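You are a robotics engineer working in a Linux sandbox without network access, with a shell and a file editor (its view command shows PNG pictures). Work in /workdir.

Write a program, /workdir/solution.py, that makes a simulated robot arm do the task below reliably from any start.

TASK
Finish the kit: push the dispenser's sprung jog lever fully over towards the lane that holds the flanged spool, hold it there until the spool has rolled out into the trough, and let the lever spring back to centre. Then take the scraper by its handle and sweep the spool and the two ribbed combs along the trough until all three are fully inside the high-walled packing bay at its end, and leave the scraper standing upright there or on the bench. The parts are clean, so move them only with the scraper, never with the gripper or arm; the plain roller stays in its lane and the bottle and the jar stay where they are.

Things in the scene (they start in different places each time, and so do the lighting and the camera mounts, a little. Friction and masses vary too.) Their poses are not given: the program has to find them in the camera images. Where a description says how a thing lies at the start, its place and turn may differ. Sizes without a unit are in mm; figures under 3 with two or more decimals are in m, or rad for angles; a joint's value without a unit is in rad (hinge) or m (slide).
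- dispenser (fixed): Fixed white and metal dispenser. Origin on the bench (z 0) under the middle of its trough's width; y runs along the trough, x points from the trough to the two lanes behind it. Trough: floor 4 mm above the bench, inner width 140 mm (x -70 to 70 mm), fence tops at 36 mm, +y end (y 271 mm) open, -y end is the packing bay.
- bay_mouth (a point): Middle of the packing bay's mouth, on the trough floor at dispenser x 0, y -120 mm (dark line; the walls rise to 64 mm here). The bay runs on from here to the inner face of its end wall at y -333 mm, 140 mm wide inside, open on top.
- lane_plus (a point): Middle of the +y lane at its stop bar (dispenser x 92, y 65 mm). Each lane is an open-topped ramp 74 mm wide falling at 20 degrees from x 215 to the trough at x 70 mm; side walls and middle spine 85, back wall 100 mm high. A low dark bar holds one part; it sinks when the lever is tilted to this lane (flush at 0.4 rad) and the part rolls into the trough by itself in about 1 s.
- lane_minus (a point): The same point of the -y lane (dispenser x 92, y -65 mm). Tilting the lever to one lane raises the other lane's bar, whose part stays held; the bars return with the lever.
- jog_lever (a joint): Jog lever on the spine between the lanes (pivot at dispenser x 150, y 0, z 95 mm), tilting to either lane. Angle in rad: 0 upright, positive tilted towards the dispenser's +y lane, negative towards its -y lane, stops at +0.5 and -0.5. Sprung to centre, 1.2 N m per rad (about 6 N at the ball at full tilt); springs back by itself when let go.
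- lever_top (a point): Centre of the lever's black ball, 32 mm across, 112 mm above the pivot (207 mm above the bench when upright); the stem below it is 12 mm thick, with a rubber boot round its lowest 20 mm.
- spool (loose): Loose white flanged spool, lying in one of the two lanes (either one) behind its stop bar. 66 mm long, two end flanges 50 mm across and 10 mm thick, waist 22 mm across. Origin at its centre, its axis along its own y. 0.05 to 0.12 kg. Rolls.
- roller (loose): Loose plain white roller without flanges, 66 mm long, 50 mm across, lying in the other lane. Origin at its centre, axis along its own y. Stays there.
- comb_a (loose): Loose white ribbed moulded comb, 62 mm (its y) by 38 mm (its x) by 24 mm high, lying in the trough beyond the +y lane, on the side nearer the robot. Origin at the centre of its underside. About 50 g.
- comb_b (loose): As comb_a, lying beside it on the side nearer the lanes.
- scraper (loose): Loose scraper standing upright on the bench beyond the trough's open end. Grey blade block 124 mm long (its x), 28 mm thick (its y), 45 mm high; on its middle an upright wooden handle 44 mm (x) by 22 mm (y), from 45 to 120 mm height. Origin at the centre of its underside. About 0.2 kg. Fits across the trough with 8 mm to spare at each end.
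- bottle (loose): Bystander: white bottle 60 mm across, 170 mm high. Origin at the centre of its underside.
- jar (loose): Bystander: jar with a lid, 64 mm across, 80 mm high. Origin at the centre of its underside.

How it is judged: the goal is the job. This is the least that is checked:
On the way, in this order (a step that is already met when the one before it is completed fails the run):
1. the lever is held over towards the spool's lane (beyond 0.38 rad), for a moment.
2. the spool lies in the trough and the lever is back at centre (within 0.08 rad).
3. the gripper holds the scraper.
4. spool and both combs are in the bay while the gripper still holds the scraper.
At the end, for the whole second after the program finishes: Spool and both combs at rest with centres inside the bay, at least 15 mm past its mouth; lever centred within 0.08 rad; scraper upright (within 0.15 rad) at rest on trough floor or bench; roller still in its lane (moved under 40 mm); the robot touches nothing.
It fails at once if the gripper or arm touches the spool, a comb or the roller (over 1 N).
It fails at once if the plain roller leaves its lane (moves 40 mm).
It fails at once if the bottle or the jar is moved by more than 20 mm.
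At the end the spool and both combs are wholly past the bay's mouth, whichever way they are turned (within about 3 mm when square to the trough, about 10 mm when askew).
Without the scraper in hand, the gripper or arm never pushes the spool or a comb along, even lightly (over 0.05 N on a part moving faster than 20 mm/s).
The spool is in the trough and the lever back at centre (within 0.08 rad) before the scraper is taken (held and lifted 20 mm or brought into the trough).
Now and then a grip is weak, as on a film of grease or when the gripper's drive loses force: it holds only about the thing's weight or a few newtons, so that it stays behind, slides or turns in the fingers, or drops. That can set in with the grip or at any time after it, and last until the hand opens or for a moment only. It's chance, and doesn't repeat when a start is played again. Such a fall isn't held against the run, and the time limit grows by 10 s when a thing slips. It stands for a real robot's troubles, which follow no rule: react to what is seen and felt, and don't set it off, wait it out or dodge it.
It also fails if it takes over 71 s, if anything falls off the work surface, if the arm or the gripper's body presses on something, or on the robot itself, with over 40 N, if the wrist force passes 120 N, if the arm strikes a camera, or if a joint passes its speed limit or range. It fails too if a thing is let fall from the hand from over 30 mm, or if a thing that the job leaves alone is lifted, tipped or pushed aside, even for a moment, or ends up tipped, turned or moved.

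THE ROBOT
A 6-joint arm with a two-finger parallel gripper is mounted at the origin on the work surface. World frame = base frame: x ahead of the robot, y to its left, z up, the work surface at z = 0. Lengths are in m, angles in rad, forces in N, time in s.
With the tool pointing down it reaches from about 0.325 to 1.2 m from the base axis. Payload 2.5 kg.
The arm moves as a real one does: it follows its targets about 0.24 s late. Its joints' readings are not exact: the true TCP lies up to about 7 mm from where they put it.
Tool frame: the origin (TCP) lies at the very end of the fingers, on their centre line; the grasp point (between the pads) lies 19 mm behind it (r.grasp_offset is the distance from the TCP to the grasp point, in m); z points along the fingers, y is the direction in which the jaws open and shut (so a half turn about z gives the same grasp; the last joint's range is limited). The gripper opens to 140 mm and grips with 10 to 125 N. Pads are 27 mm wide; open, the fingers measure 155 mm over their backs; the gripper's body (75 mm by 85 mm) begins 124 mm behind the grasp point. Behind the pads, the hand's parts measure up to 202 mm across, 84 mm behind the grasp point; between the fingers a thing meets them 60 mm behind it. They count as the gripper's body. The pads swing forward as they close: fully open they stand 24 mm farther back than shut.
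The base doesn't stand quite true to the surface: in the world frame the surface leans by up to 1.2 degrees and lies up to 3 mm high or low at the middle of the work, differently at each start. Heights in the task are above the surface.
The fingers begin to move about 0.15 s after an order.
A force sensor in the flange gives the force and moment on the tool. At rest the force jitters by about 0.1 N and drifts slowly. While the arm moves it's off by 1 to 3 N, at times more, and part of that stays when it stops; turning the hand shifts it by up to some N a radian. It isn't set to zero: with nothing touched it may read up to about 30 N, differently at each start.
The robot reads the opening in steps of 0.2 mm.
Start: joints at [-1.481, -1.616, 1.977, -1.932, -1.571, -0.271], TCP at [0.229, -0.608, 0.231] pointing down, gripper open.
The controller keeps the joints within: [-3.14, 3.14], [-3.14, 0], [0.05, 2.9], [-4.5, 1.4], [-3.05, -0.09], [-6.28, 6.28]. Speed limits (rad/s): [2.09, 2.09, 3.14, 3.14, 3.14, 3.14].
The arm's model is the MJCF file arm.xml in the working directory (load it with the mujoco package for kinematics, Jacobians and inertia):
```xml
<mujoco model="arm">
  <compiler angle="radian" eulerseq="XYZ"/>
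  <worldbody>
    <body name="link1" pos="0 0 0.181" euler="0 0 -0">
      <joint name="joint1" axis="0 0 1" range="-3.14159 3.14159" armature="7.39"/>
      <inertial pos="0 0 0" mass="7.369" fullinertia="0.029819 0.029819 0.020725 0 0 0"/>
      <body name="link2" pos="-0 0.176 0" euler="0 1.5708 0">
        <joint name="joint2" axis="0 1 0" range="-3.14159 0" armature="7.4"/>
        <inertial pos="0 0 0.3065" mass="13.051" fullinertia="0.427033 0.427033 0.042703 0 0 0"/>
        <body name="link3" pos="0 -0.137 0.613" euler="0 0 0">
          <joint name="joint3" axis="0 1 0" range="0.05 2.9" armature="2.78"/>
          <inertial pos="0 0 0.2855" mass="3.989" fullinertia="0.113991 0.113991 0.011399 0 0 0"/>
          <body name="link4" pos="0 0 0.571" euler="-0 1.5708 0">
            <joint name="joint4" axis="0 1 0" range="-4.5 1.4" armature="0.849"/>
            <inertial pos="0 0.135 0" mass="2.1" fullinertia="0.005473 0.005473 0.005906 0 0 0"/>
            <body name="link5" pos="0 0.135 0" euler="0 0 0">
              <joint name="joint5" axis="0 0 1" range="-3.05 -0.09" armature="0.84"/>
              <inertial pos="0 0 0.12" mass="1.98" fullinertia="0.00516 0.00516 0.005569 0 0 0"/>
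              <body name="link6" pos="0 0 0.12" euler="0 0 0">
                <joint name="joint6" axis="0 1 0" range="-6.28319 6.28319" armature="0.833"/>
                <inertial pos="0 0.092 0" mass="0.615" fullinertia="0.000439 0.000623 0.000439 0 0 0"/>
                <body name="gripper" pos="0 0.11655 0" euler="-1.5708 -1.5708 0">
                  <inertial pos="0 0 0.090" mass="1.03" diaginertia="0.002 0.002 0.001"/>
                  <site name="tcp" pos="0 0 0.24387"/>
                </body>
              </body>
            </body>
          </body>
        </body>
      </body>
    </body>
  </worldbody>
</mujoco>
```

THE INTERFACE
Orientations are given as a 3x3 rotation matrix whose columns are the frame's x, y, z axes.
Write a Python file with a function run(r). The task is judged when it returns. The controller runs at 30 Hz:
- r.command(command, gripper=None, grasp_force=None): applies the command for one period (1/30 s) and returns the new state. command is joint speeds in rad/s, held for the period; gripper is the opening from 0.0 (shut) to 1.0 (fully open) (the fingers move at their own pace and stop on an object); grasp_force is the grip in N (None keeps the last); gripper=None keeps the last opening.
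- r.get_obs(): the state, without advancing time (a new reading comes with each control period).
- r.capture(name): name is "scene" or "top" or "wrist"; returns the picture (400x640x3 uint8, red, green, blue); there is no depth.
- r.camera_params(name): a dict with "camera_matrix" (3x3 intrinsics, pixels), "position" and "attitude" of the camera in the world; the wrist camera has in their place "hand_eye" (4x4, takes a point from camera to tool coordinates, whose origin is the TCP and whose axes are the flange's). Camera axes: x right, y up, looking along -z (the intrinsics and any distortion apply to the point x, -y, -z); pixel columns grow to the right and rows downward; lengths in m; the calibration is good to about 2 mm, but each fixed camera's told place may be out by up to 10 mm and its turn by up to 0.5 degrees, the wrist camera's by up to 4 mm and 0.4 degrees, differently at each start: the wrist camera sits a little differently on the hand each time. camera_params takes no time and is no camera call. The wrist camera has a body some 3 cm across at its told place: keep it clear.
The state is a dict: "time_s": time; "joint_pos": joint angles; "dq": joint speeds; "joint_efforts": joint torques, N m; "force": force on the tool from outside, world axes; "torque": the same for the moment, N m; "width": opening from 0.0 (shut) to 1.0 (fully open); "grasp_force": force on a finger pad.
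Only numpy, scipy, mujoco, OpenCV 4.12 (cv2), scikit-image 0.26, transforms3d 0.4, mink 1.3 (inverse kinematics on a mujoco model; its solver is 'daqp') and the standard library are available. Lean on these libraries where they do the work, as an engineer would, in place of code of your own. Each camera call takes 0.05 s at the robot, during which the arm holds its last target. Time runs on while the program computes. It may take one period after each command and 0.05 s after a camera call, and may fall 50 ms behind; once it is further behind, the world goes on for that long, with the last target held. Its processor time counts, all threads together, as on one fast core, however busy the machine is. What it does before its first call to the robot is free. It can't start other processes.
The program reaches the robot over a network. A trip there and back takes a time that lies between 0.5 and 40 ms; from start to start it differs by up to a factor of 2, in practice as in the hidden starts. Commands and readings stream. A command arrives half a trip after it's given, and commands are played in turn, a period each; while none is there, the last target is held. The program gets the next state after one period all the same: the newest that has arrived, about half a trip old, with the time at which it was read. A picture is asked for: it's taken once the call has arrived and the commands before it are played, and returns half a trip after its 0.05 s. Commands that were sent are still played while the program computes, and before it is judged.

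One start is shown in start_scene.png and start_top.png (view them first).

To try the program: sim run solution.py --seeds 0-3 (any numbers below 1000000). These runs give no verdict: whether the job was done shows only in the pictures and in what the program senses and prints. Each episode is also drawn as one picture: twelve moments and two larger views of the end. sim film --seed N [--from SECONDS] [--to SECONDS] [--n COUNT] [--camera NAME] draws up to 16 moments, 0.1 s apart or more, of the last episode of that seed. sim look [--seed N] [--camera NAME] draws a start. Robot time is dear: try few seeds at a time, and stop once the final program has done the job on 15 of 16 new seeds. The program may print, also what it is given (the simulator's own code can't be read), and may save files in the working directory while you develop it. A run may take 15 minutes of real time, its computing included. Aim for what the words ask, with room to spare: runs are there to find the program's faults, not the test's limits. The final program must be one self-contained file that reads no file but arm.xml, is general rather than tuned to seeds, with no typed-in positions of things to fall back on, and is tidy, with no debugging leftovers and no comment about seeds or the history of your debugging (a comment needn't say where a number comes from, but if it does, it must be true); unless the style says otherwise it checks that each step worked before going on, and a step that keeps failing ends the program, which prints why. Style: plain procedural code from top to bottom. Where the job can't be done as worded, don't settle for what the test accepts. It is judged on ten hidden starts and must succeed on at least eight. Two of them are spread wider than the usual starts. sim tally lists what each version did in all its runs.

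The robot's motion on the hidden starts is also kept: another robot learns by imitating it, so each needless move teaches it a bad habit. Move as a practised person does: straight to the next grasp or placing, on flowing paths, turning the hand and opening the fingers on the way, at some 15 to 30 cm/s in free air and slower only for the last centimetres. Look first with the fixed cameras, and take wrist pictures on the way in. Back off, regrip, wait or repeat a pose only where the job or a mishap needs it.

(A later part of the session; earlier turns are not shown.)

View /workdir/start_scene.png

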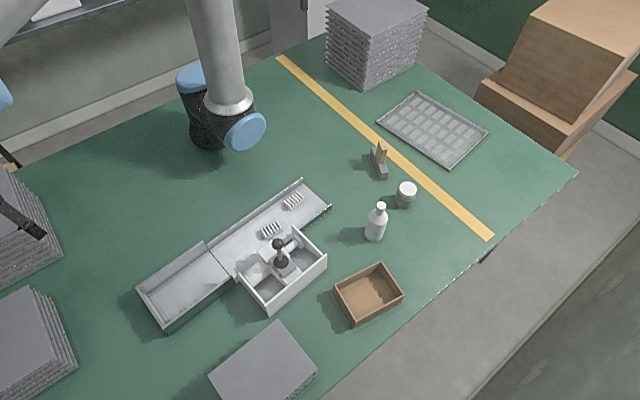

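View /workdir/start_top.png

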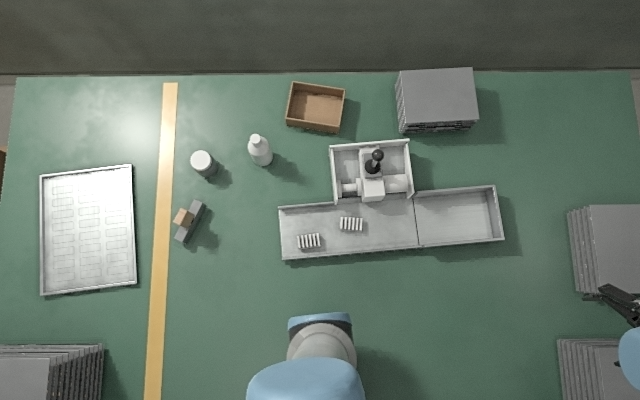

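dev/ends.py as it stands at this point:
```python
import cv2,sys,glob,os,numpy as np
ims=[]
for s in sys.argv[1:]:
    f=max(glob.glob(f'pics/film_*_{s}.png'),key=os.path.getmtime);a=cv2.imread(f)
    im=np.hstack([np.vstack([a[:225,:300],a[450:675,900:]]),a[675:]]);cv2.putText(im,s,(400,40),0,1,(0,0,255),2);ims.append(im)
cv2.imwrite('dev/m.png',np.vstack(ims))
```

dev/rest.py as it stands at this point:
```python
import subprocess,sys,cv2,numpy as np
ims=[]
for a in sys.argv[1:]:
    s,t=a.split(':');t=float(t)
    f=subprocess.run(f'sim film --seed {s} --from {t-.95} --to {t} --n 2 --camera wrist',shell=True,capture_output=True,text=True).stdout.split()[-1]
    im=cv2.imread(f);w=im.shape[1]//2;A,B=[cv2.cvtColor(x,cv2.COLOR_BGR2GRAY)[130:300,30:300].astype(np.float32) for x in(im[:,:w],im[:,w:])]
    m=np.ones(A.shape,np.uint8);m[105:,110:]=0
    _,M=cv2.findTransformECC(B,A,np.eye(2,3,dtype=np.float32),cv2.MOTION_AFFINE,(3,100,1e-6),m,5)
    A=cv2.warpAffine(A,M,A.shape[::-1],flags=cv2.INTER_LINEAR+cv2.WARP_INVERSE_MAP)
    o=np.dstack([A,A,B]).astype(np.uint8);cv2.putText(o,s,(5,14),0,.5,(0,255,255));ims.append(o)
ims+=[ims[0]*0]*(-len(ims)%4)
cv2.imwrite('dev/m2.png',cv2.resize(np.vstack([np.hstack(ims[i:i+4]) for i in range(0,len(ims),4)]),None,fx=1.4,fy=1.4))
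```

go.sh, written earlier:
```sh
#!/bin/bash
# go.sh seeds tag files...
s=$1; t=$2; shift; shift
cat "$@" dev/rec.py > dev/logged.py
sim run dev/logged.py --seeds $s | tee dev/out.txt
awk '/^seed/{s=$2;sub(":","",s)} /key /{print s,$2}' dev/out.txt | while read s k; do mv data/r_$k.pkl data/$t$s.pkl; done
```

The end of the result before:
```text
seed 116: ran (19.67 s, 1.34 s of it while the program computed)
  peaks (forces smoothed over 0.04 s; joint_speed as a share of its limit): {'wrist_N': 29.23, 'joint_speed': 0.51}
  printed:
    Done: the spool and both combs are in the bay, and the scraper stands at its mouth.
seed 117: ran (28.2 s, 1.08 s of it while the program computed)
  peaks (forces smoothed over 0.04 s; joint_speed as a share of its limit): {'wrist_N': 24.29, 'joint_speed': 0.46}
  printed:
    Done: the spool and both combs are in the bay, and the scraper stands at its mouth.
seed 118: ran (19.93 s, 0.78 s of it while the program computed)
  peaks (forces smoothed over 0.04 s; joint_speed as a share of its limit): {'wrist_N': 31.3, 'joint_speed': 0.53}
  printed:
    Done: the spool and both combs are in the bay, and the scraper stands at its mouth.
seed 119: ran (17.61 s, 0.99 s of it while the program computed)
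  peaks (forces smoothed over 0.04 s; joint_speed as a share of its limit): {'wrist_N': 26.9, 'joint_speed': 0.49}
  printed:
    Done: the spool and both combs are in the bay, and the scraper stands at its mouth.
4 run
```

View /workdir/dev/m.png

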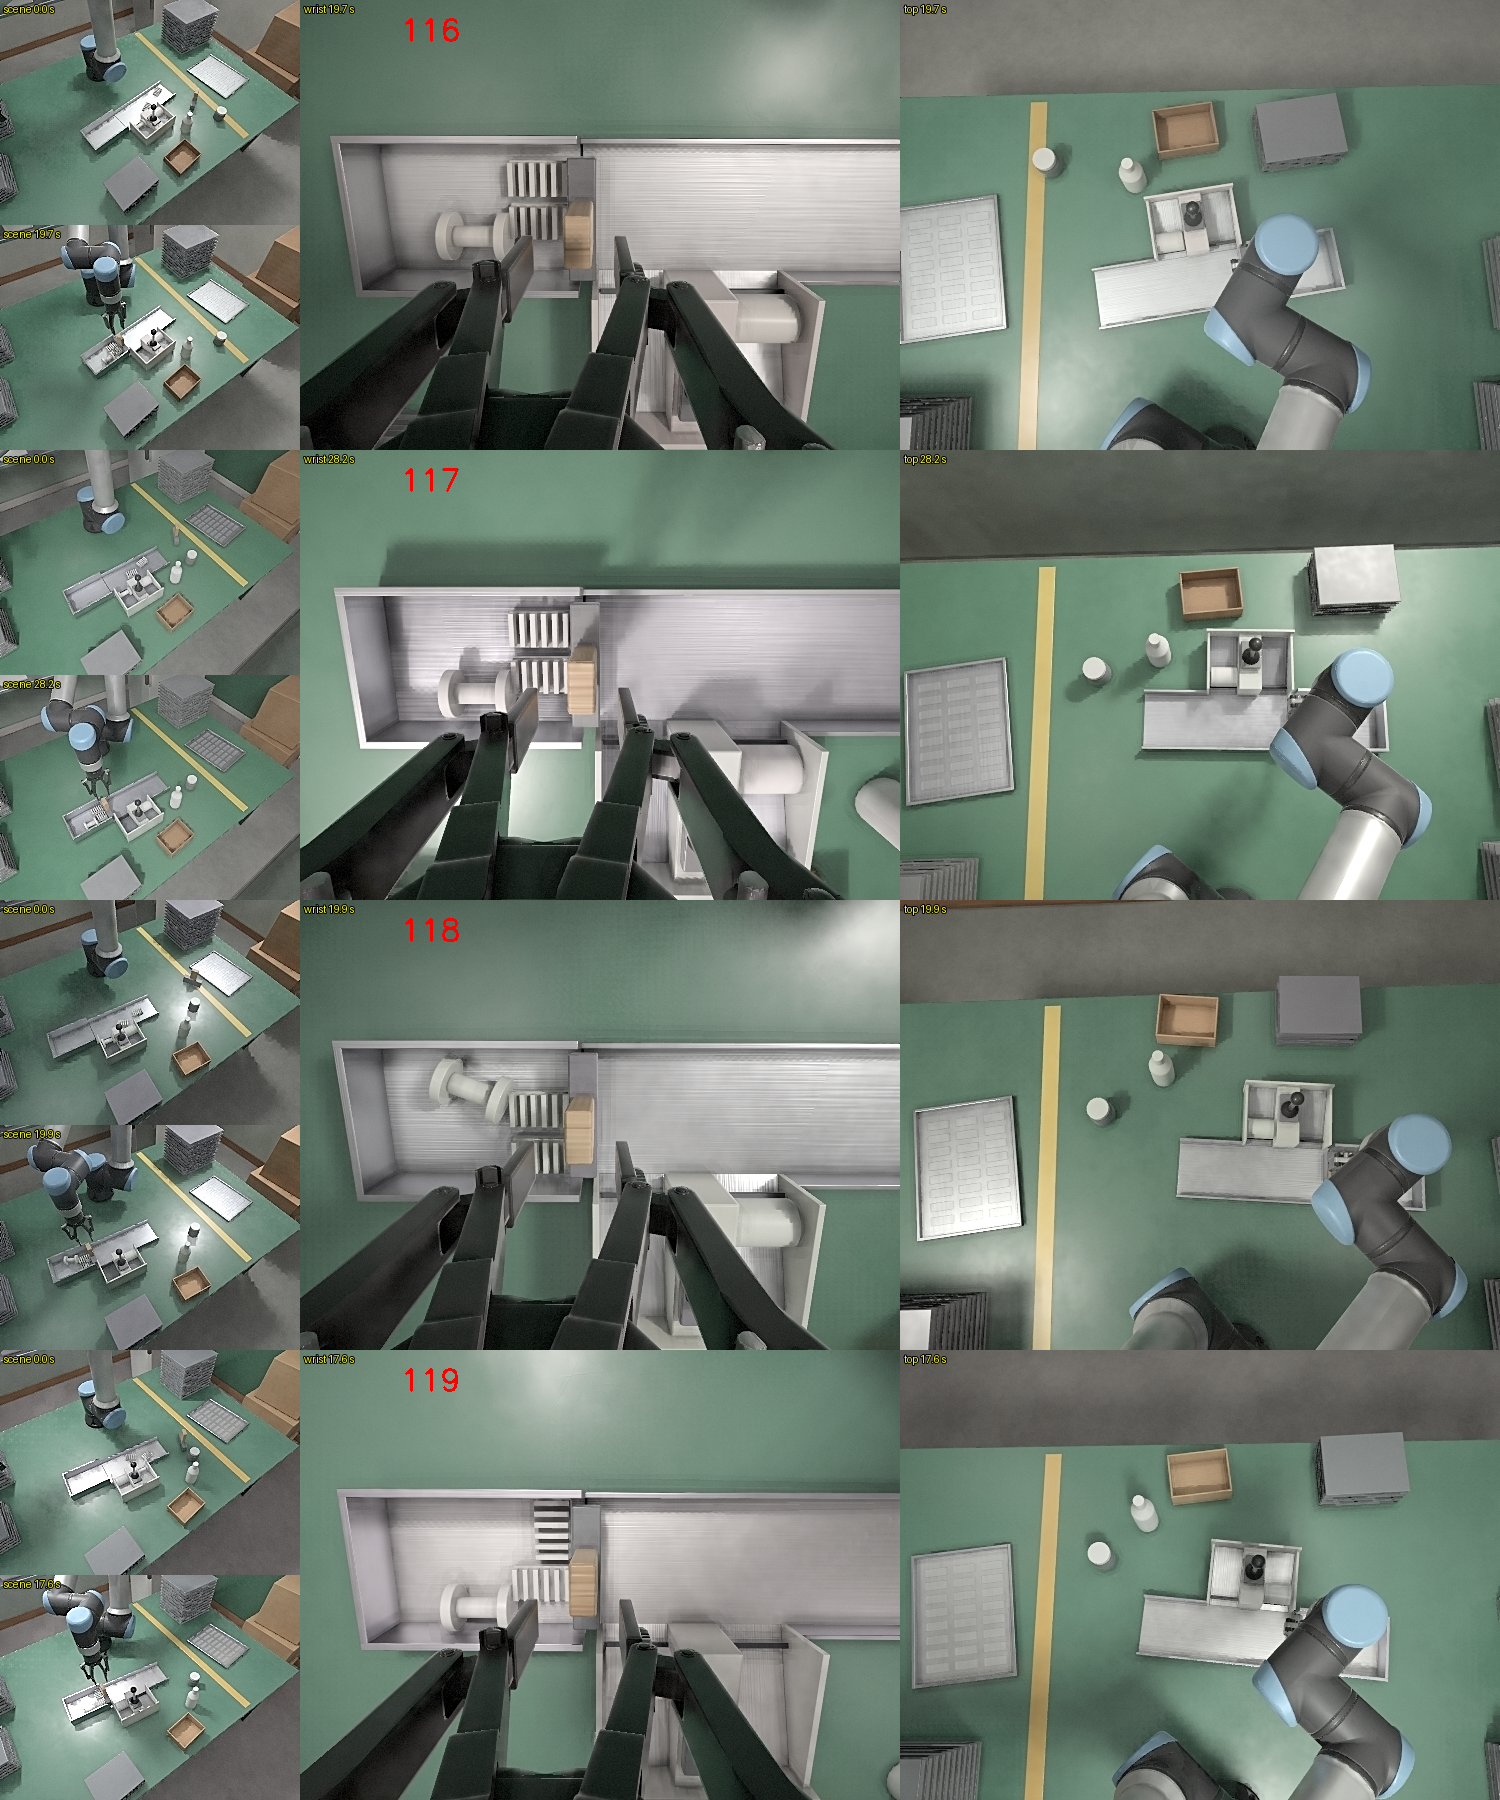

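```bash
cd /workdir; sim run solution.py --seeds 120-123 | grep -v drawn; python dev/ends.py 120 121 122 123
```

View /workdir/dev/m.png

```text
seed 120: ran (22.7 s, 1.34 s of it while the program computed)
  peaks (forces smoothed over 0.04 s; joint_speed as a share of its limit): {'wrist_N': 25.65, 'joint_speed': 0.61}
  printed:
    The scraper slipped; taking it again.
    The scraper slipped; taking it again.
    Done: the spool and both combs are in the bay, and the scraper stands at its mouth.
seed 121: ran (20.69 s, 1.19 s of it while the program computed)
  peaks (forces smoothed over 0.04 s; joint_speed as a share of its limit): {'wrist_N': 26.55, 'joint_speed': 0.46}
  printed:
    Done: the spool and both combs are in the bay, and the scraper stands at its mouth.
seed 122: ran (26.23 s, 1.27 s of it while the program computed)
  peaks (forces smoothed over 0.04 s; joint_speed as a share of its limit): {'wrist_N': 32.74, 'joint_speed': 0.55}
  printed:
    The scraper is blocked; trying again.
    Done: the spool and both combs are in the bay, and the scraper stands at its mouth.
seed 123: ran (32.95 s, 1.35 s of it while the program computed)
  peaks (forces smoothed over 0.04 s; joint_speed as a share of its limit): {'wrist_N': 32.95, 'joint_speed': 0.51}
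  printed:
    The scraper slipped; taking it again.
    Done: the spool and both combs are in the bay, and the scraper stands at its mouth.
4 run
```

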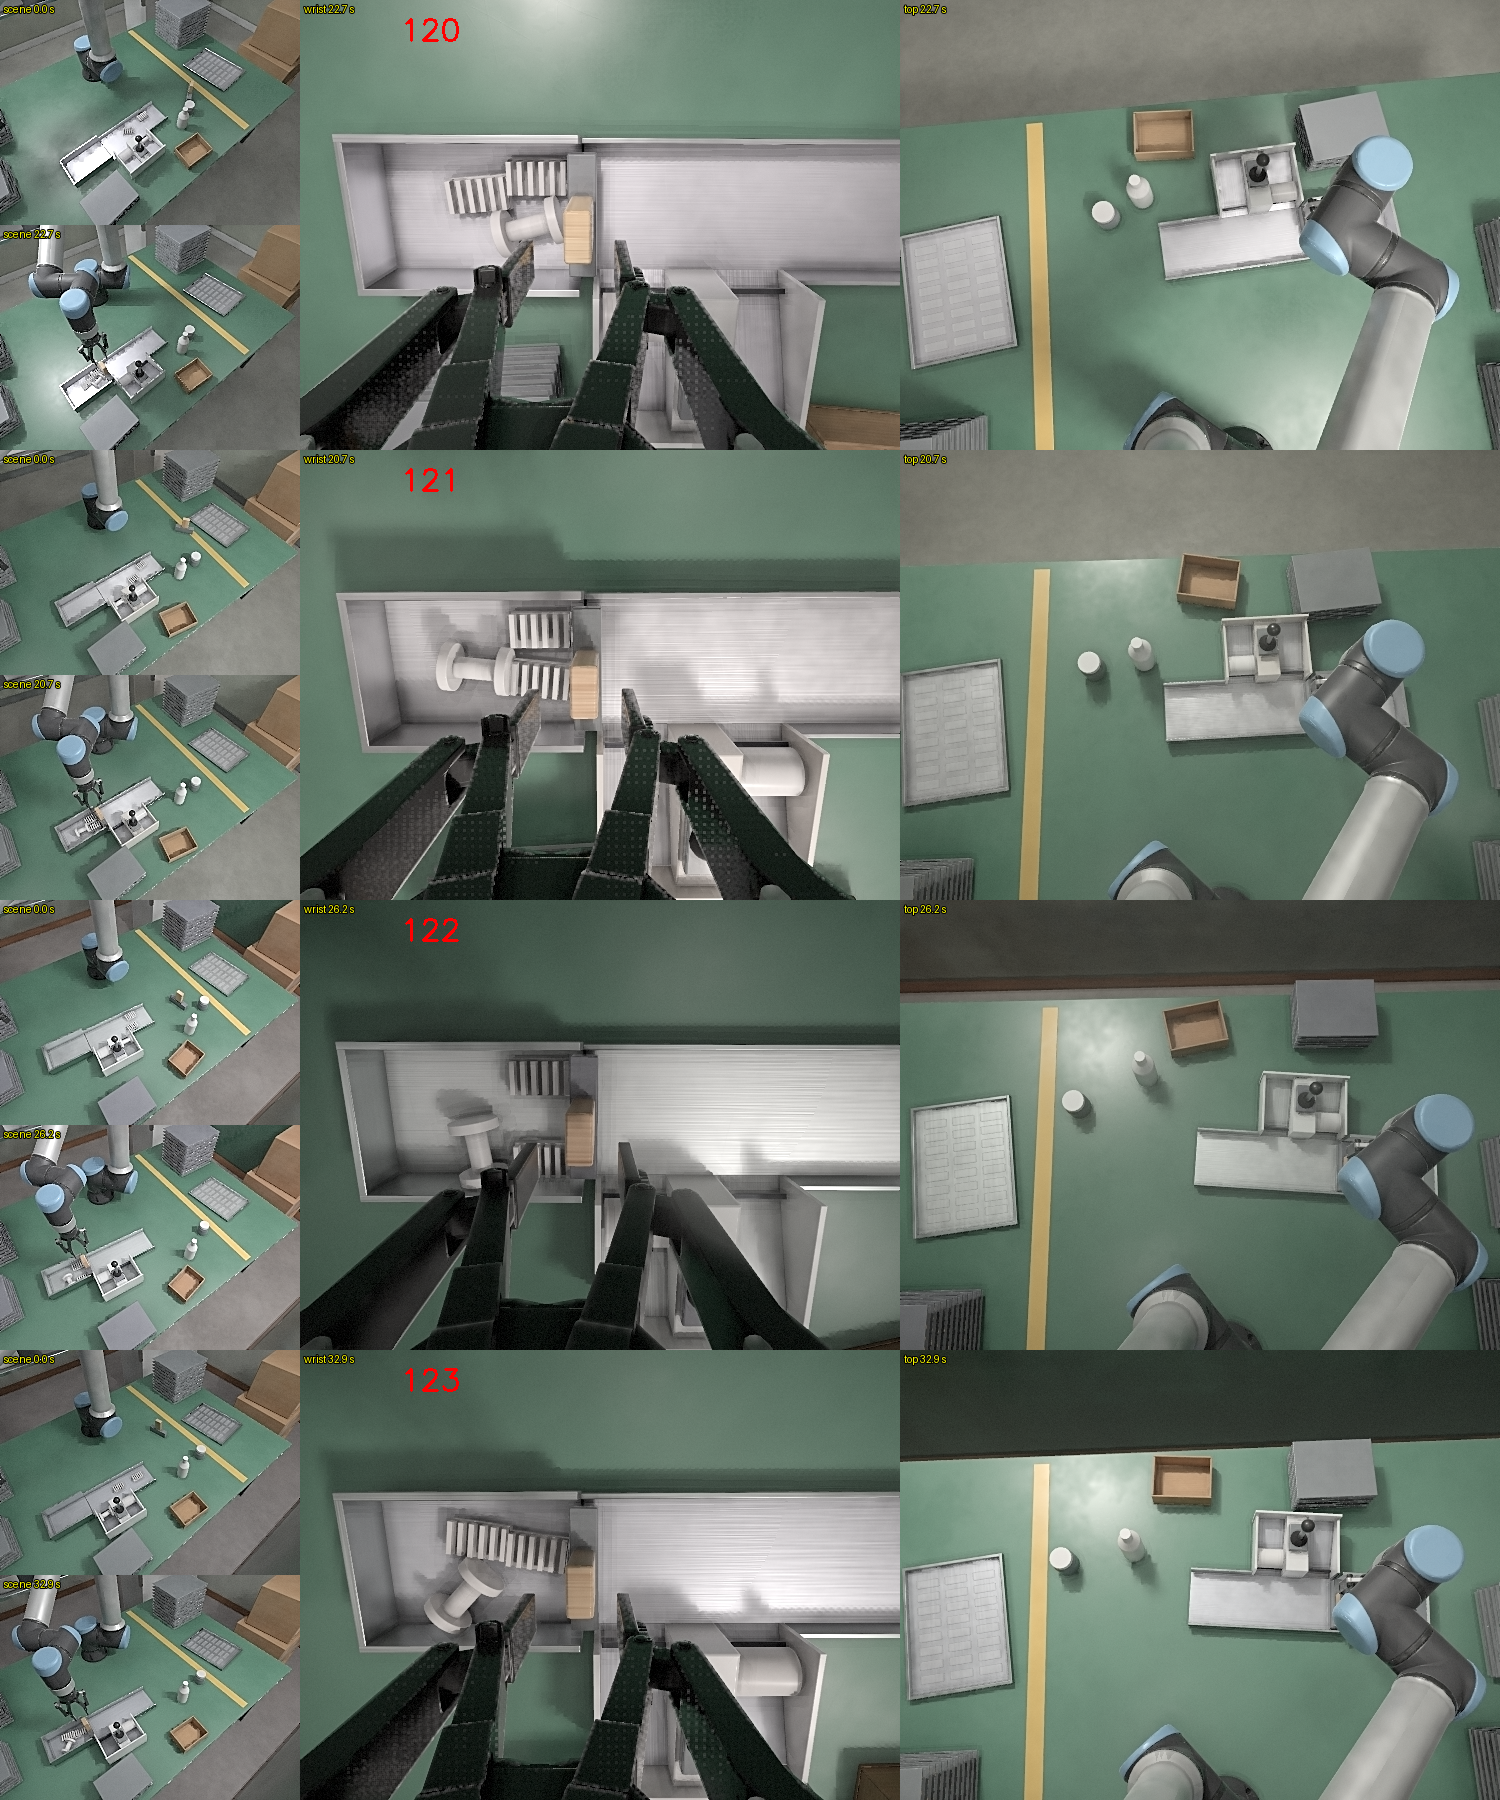

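```bash
cd /workdir; f(){ cp $(sim film --seed $1 --from $2 --to $3 --n 16 --camera wrist | awk '{print $2}') dev/$4.png; }; f 120 9.5 20 m; f 122 12 22 m2; f 123 10.5 28 m3
```

View /workdir/dev/m.png

View /workdir/dev/m2.png

View /workdir/dev/m3.png

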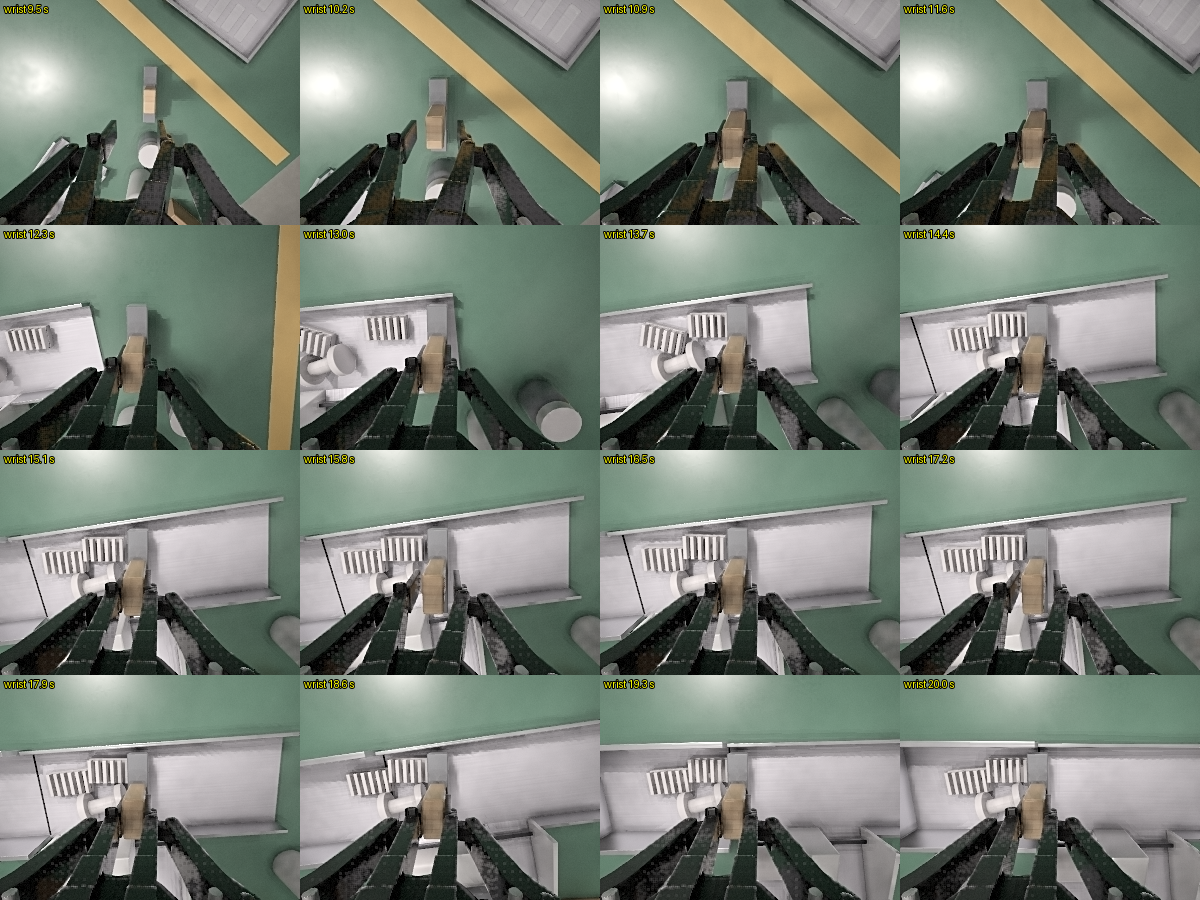

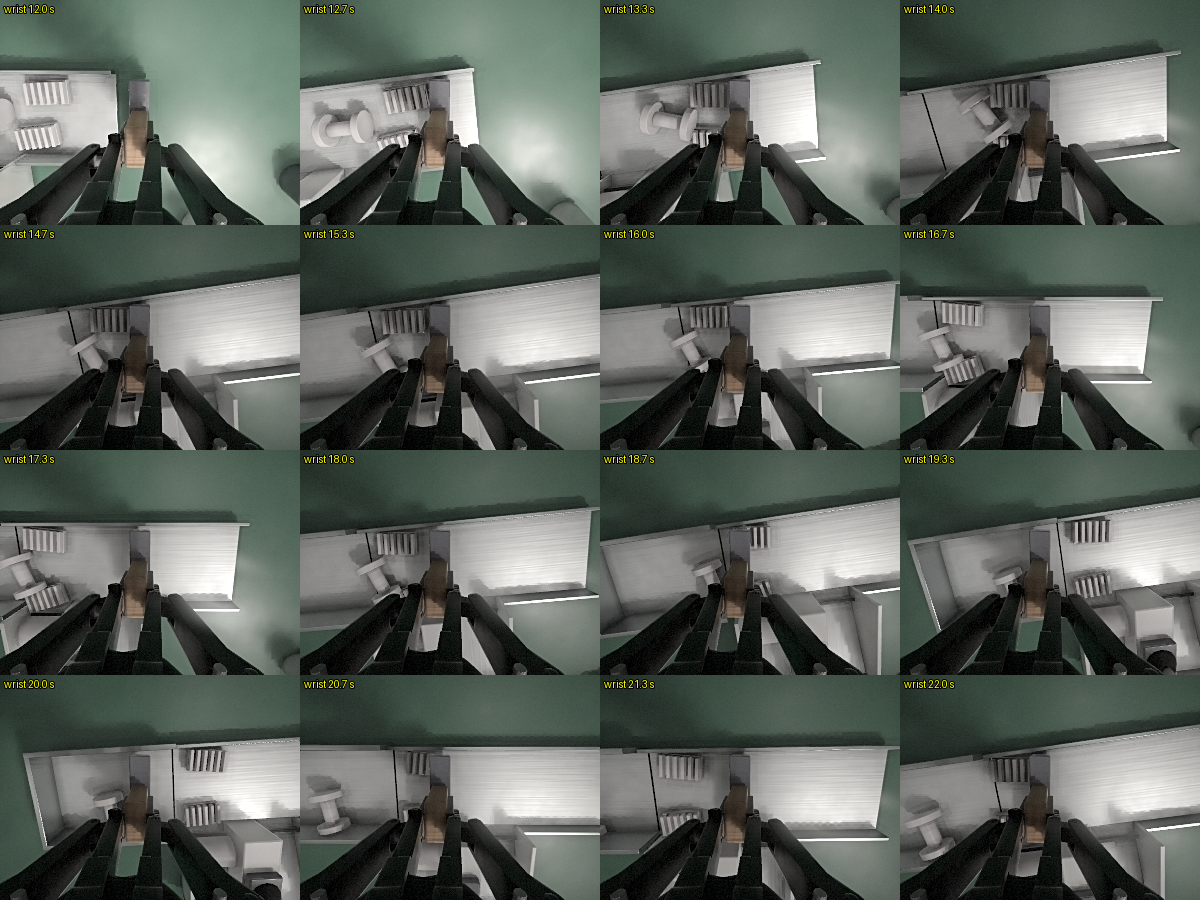

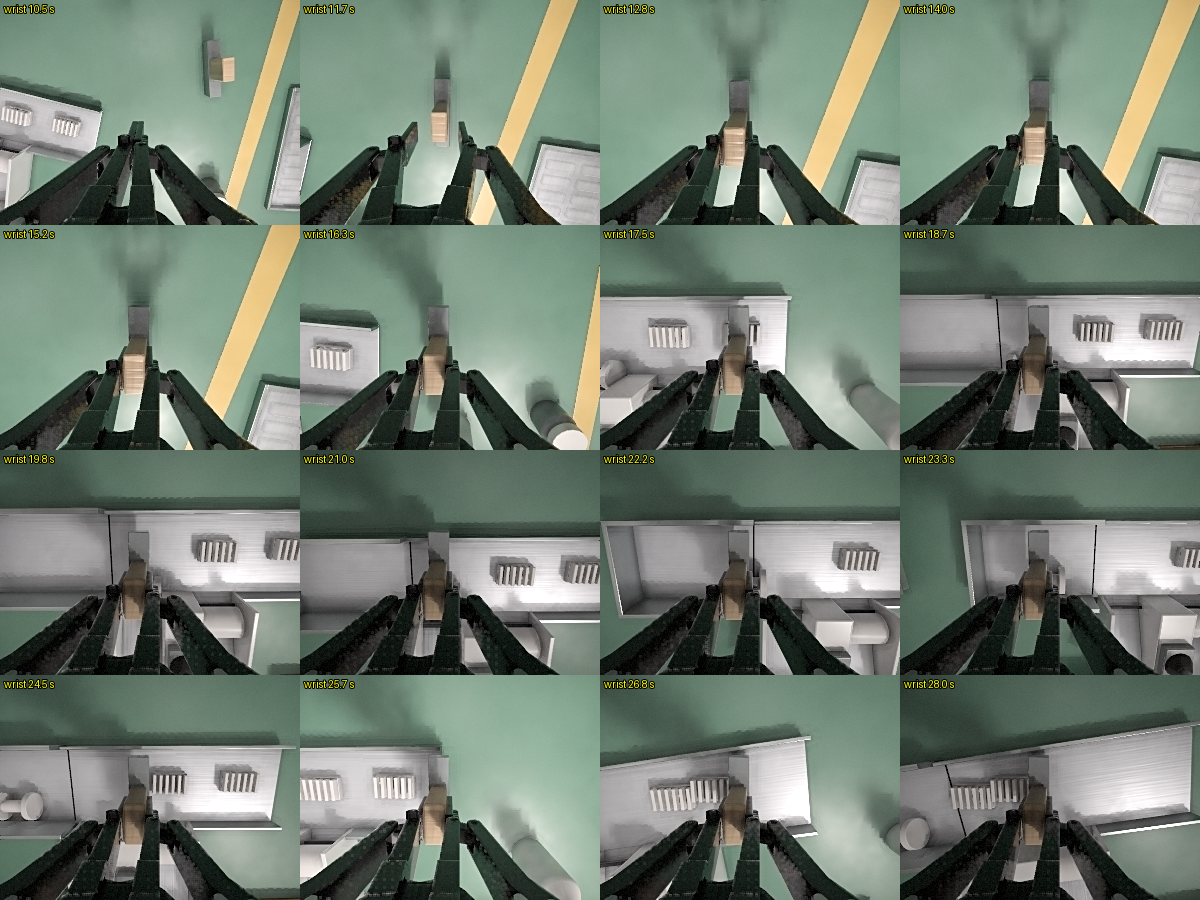

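```bash
cd /workdir; export OMP_NUM_THREADS=1; F=' look \|lane\|lever\|drawn\|key\|printed\|spool \['; for s in 120 123; do dev/go.sh $s d dev/main.py | grep -v "$F"; done
```

```text
seed 120: ran (19.7 s, 1.35 s of it while the program computed)
  peaks (forces smoothed over 0.04 s; joint_speed as a share of its limit): {'wrist_N': 16.77, 'joint_speed': 0.61}
    1.0417 [0.115 0.4   0.17  0.155 0.305 0.17 ]
      scraper [  34.9  505.3    1.7    0.7   -0.6 2211.7] 0.82 [ 0.034  0.5    0.065 -4.08 ]
      grip [  0.      0.792 -66.264] [4.224 6.652]
      way 0.026 0.05 [(np.float64(-0.007313071312900876), np.float64(0.4784893068456476), np.float64(-0.929933303152179))] 0.0032886170873671393 15
      rows [ 0. -1.]
      rows [ 0. -1.]
      rows [ 0. -1.]
      rows [0. 0.]
      rows [0. 0.]
      ribs 0.012010811
      touch True 0.44395316112920413 [-3.7 -4.  -3.9  7.3]
      standing 0.825531914893617
    Done: the spool and both combs are in the bay, and the scraper stands at its mouth.
1 run
seed 123: ran (30.77 s, 1.93 s of it while the program computed)
  peaks (forces smoothed over 0.04 s; joint_speed as a share of its limit): {'wrist_N': 28.36, 'joint_speed': 0.51}
    0.7667 [0.075 0.61  0.08  0.12  0.435 0.17 ]
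      scraper [-236.8  507.5    5.4    3.3    1.4  381.4] 0.85 [-0.237  0.504  0.07  -2.777]
      grip [  0.     -0.344 -69.971] [-0.21   0.401]
      way 0.036 0.07 [] 0.0014785116973209562 0
      rows [0. 0.]
      rows [0. 1.]
      rows [0. 0.]
      rows [0. 0.]
      rows [0. 0.]
      rows [0. 1.]
      touch True 34.96032858010393 [-5.1 -5.1 -5.1  4.7]
      rows [-1.  1.]
      rows [0. 1.]
      rows [0. 0.]
      rows [0. 1.]
      rows [0. 1.]
      rows [0. 0.]
      rows [-1.  1.]
      rows [-1.  3.]
      rows [-1.  2.]
      ribs 0.023090422
      touch True -0.9969697308036402 [-5.1 -5.5 -5.9 17.3]
      standing 0.8170212765957446
    Done: the spool and both combs are in the bay, and the scraper stands at its mouth.
1 run
```

```bash
cd /workdir; sim run solution.py --seeds 124-127 | grep -v drawn; python dev/ends.py 124 125 126 127
```

View /workdir/dev/m.png

```text
seed 124: ran (19.22 s, 1.41 s of it while the program computed)
  peaks (forces smoothed over 0.04 s; joint_speed as a share of its limit): {'wrist_N': 21.58, 'joint_speed': 0.39}
  printed:
    Done: the spool and both combs are in the bay, and the scraper stands at its mouth.
seed 125: ran (36.69 s, 1.31 s of it while the program computed)
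  peaks (forces smoothed over 0.04 s; joint_speed as a share of its limit): {'wrist_N': 24.7, 'joint_speed': 0.44}
  printed:
    The scraper is blocked; trying again.
    Done: the spool and both combs are in the bay, and the scraper stands at its mouth.
seed 126: ran (59.74 s, 1.43 s of it while the program computed)
  peaks (forces smoothed over 0.04 s; joint_speed as a share of its limit): {'wrist_N': 31.82, 'joint_speed': 0.41}
  printed:
    The scraper slipped; taking it again.
    The scraper is blocked; trying again.
    The scraper is blocked; trying again.
    The scraper is blocked; trying again.
    The scraper is blocked; trying again.
    The scraper is blocked; trying again.
    Stopped: the parts could not all be swept into the bay.
seed 127: ran (29.22 s, 1.22 s of it while the program computed)
  peaks (forces smoothed over 0.04 s; joint_speed as a share of its limit): {'wrist_N': 18.44, 'joint_speed': 0.41}
  printed:
    Done: the spool and both combs are in the bay, and the scraper stands at its mouth.
4 run
```

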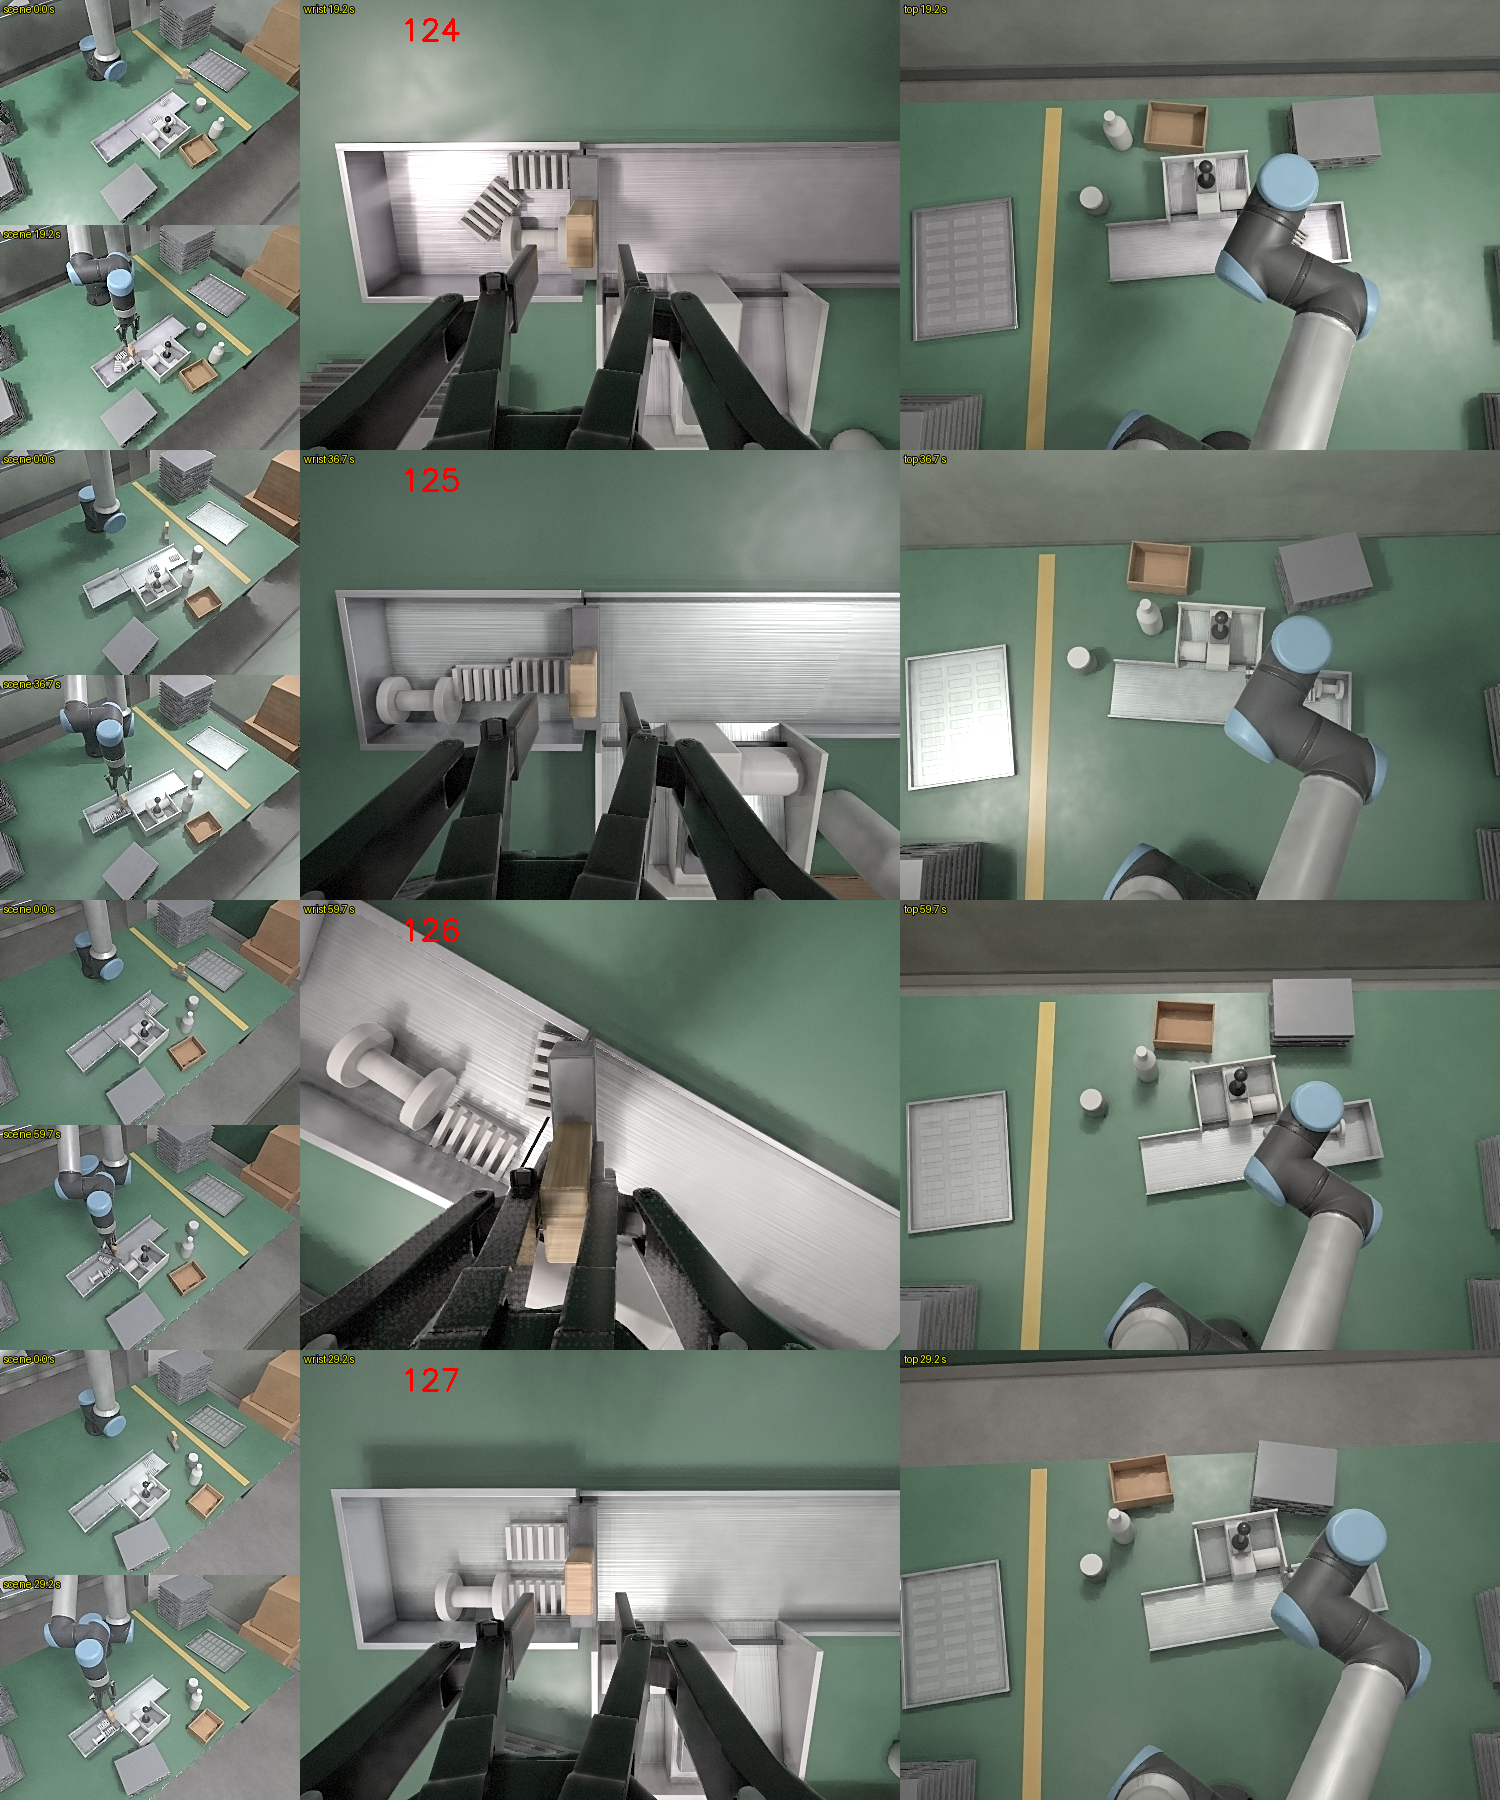

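```bash
cd /workdir; f(){ cp $(sim film --seed $1 --from $2 --to $3 --n 16 --camera wrist | awk '{print $2}') dev/$4.png; }; f 126 11 33 m; f 125 13 28 m2; sim tally | tail -15
```

View /workdir/dev/m.png

View /workdir/dev/m2.png

```text
versions 1-15: 42 runs
version 16, dev/logged.py: 1 runs, on seeds 7; peak wrist force 28 N, highest fall 11 mm, largest shift of a thing to be left alone 0 mm
version 17, solution.py: 4 runs, on seeds 100-103; peak wrist force 28 N, highest fall 3 mm, largest shift of a thing to be left alone 0 mm
version 18, dev/logged.py: 1 runs, on seeds 103; peak wrist force 24 N, highest fall 2 mm, largest shift of a thing to be left alone 0 mm
version 19, solution.py: 8 runs, on seeds 104-111; peak wrist force 120 N, highest fall 1 mm, largest shift of a thing to be left alone 0 mm
version 20, dev/logged.py: 1 runs, on seeds 108; peak wrist force 35 N, highest fall 2 mm, largest shift of a thing to be left alone 0 mm
version 21, dev/logged.py: 1 runs, on seeds 108; peak wrist force 34 N, highest fall 1 mm, largest shift of a thing to be left alone 0 mm
version 22, dev/logged.py: 1 runs, on seeds 102; peak wrist force 29 N, highest fall 1 mm, largest shift of a thing to be left alone 0 mm
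version 23, dev/logged.py: 1 runs, on seeds 4; peak wrist force 54 N, highest fall 1 mm, largest shift of a thing to be left alone 0 mm
version 24, dev/logged.py: 1 runs, on seeds 108; peak wrist force 65 N, highest fall 4 mm, largest shift of a thing to be left alone 0 mm
version 25, dev/logged.py: 1 runs, on seeds 108; peak wrist force 64 N, highest fall 3 mm, largest shift of a thing to be left alone 0 mm
version 26, solution.py as it stands: 16 runs, on seeds 112-127; peak wrist force 33 N, highest fall 5 mm, largest shift of a thing to be left alone 0 mm
version 27, dev/logged.py: 2 runs, on seeds 120,123; peak wrist force 28 N, highest fall 1 mm, largest shift of a thing to be left alone 0 mm
```

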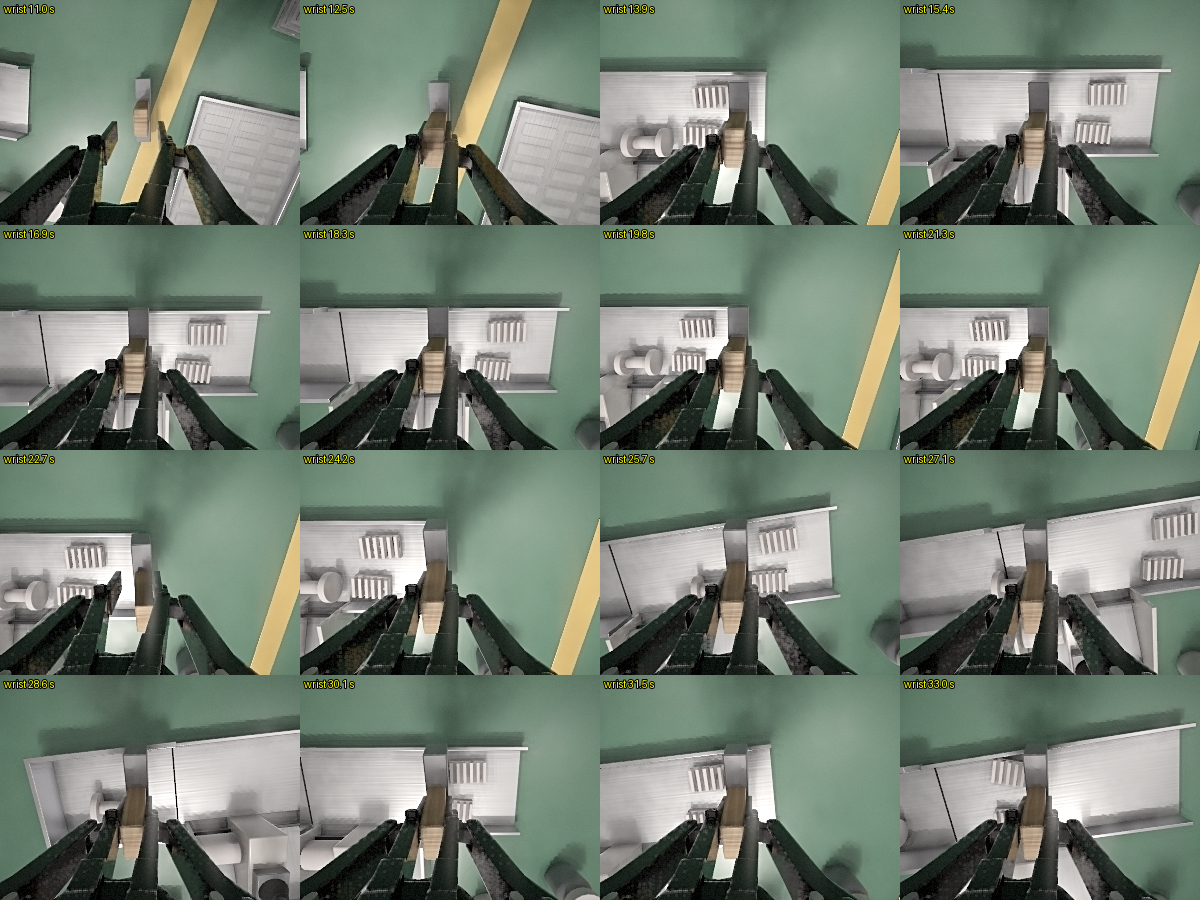

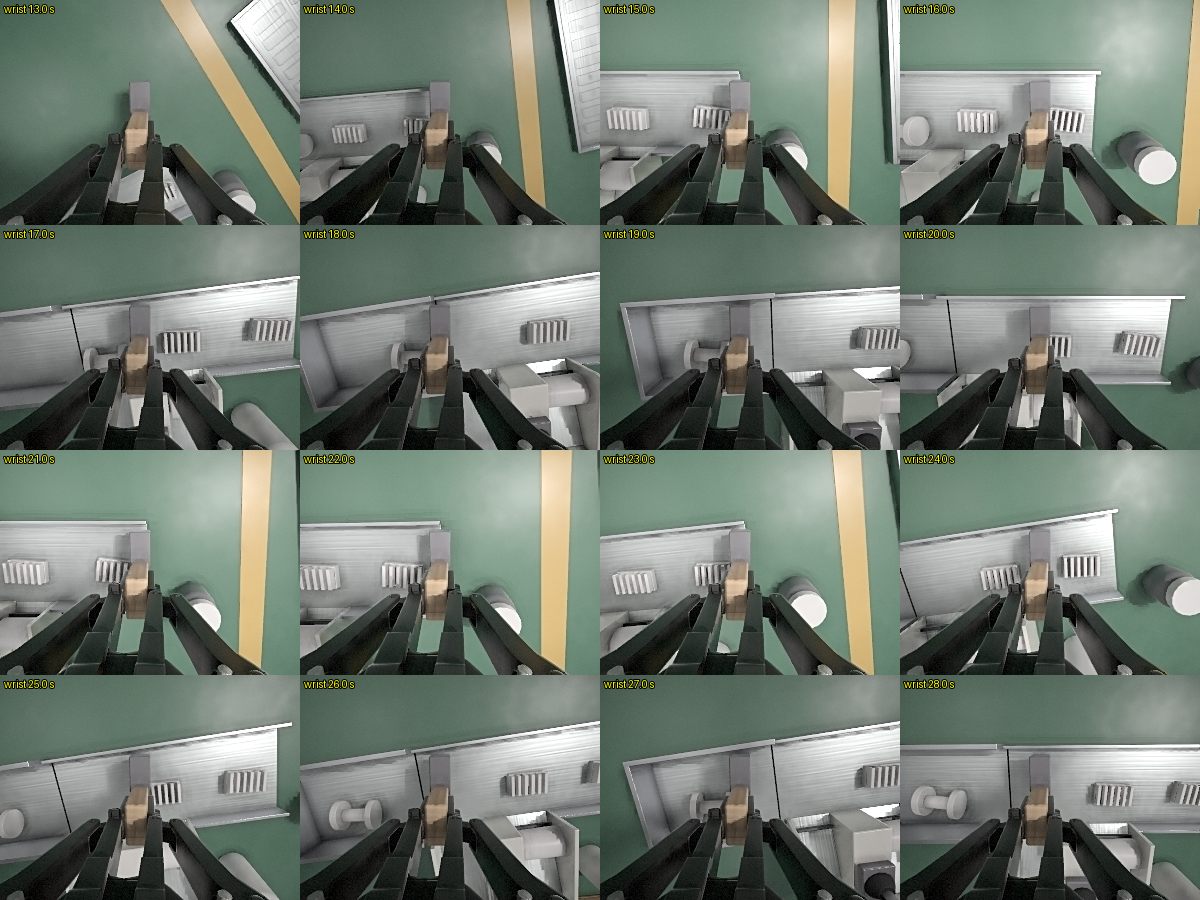

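```bash
cd /workdir; python dev/rest.py 116:19.67 117:28.2 118:19.93 119:17.61 121:20.69 122:26.23 124:19.22 125:36.69 127:29.22; grep -n -i 'seed\|dbg\|open(\|pickle\|todo' solution.py; grep -n 'print(' solution.py; python - <<'EOF'
import ast,re
s=open('solution.py').read();t=ast.parse(s)
N={n.id for n in ast.walk(t) if isinstance(n,ast.Name)}|{n.name for n in ast.walk(t) if isinstance(n,(ast.FunctionDef,ast.ClassDef))}
L={n.id for n in ast.walk(t) if isinstance(n,ast.Name) and isinstance(n.ctx,ast.Load)}
print('unused:',N-L)
EOF
sim tally | grep 'as it stands'
```

View /workdir/dev/m2.png

```text
763:        print("The grip is slack; gripping again.")
1036:            print("A part was left behind; sweeping again.")
1039:            print("The scraper slipped; taking it again.")
1049:            print("The scraper is blocked; trying again.")
1092:        print("Done: the spool and both combs are in the bay, and the scraper stands at its mouth.")
1094:        print(f"Stopped: {failure}.")
unused: {'_', 'run'}
version 26, solution.py as it stands: 16 runs, on seeds 112-127; peak wrist force 33 N, highest fall 5 mm, largest shift of a thing to be left alone 0 mm
```

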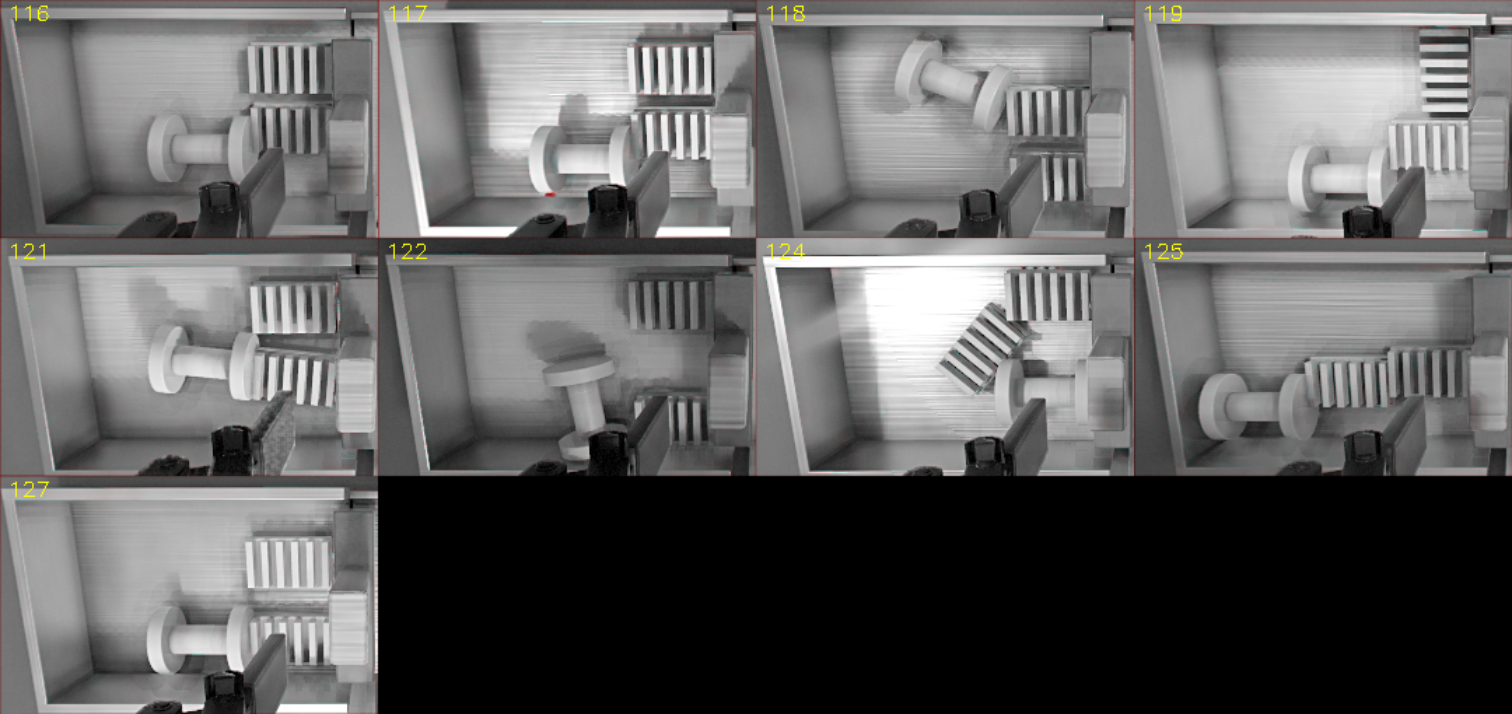

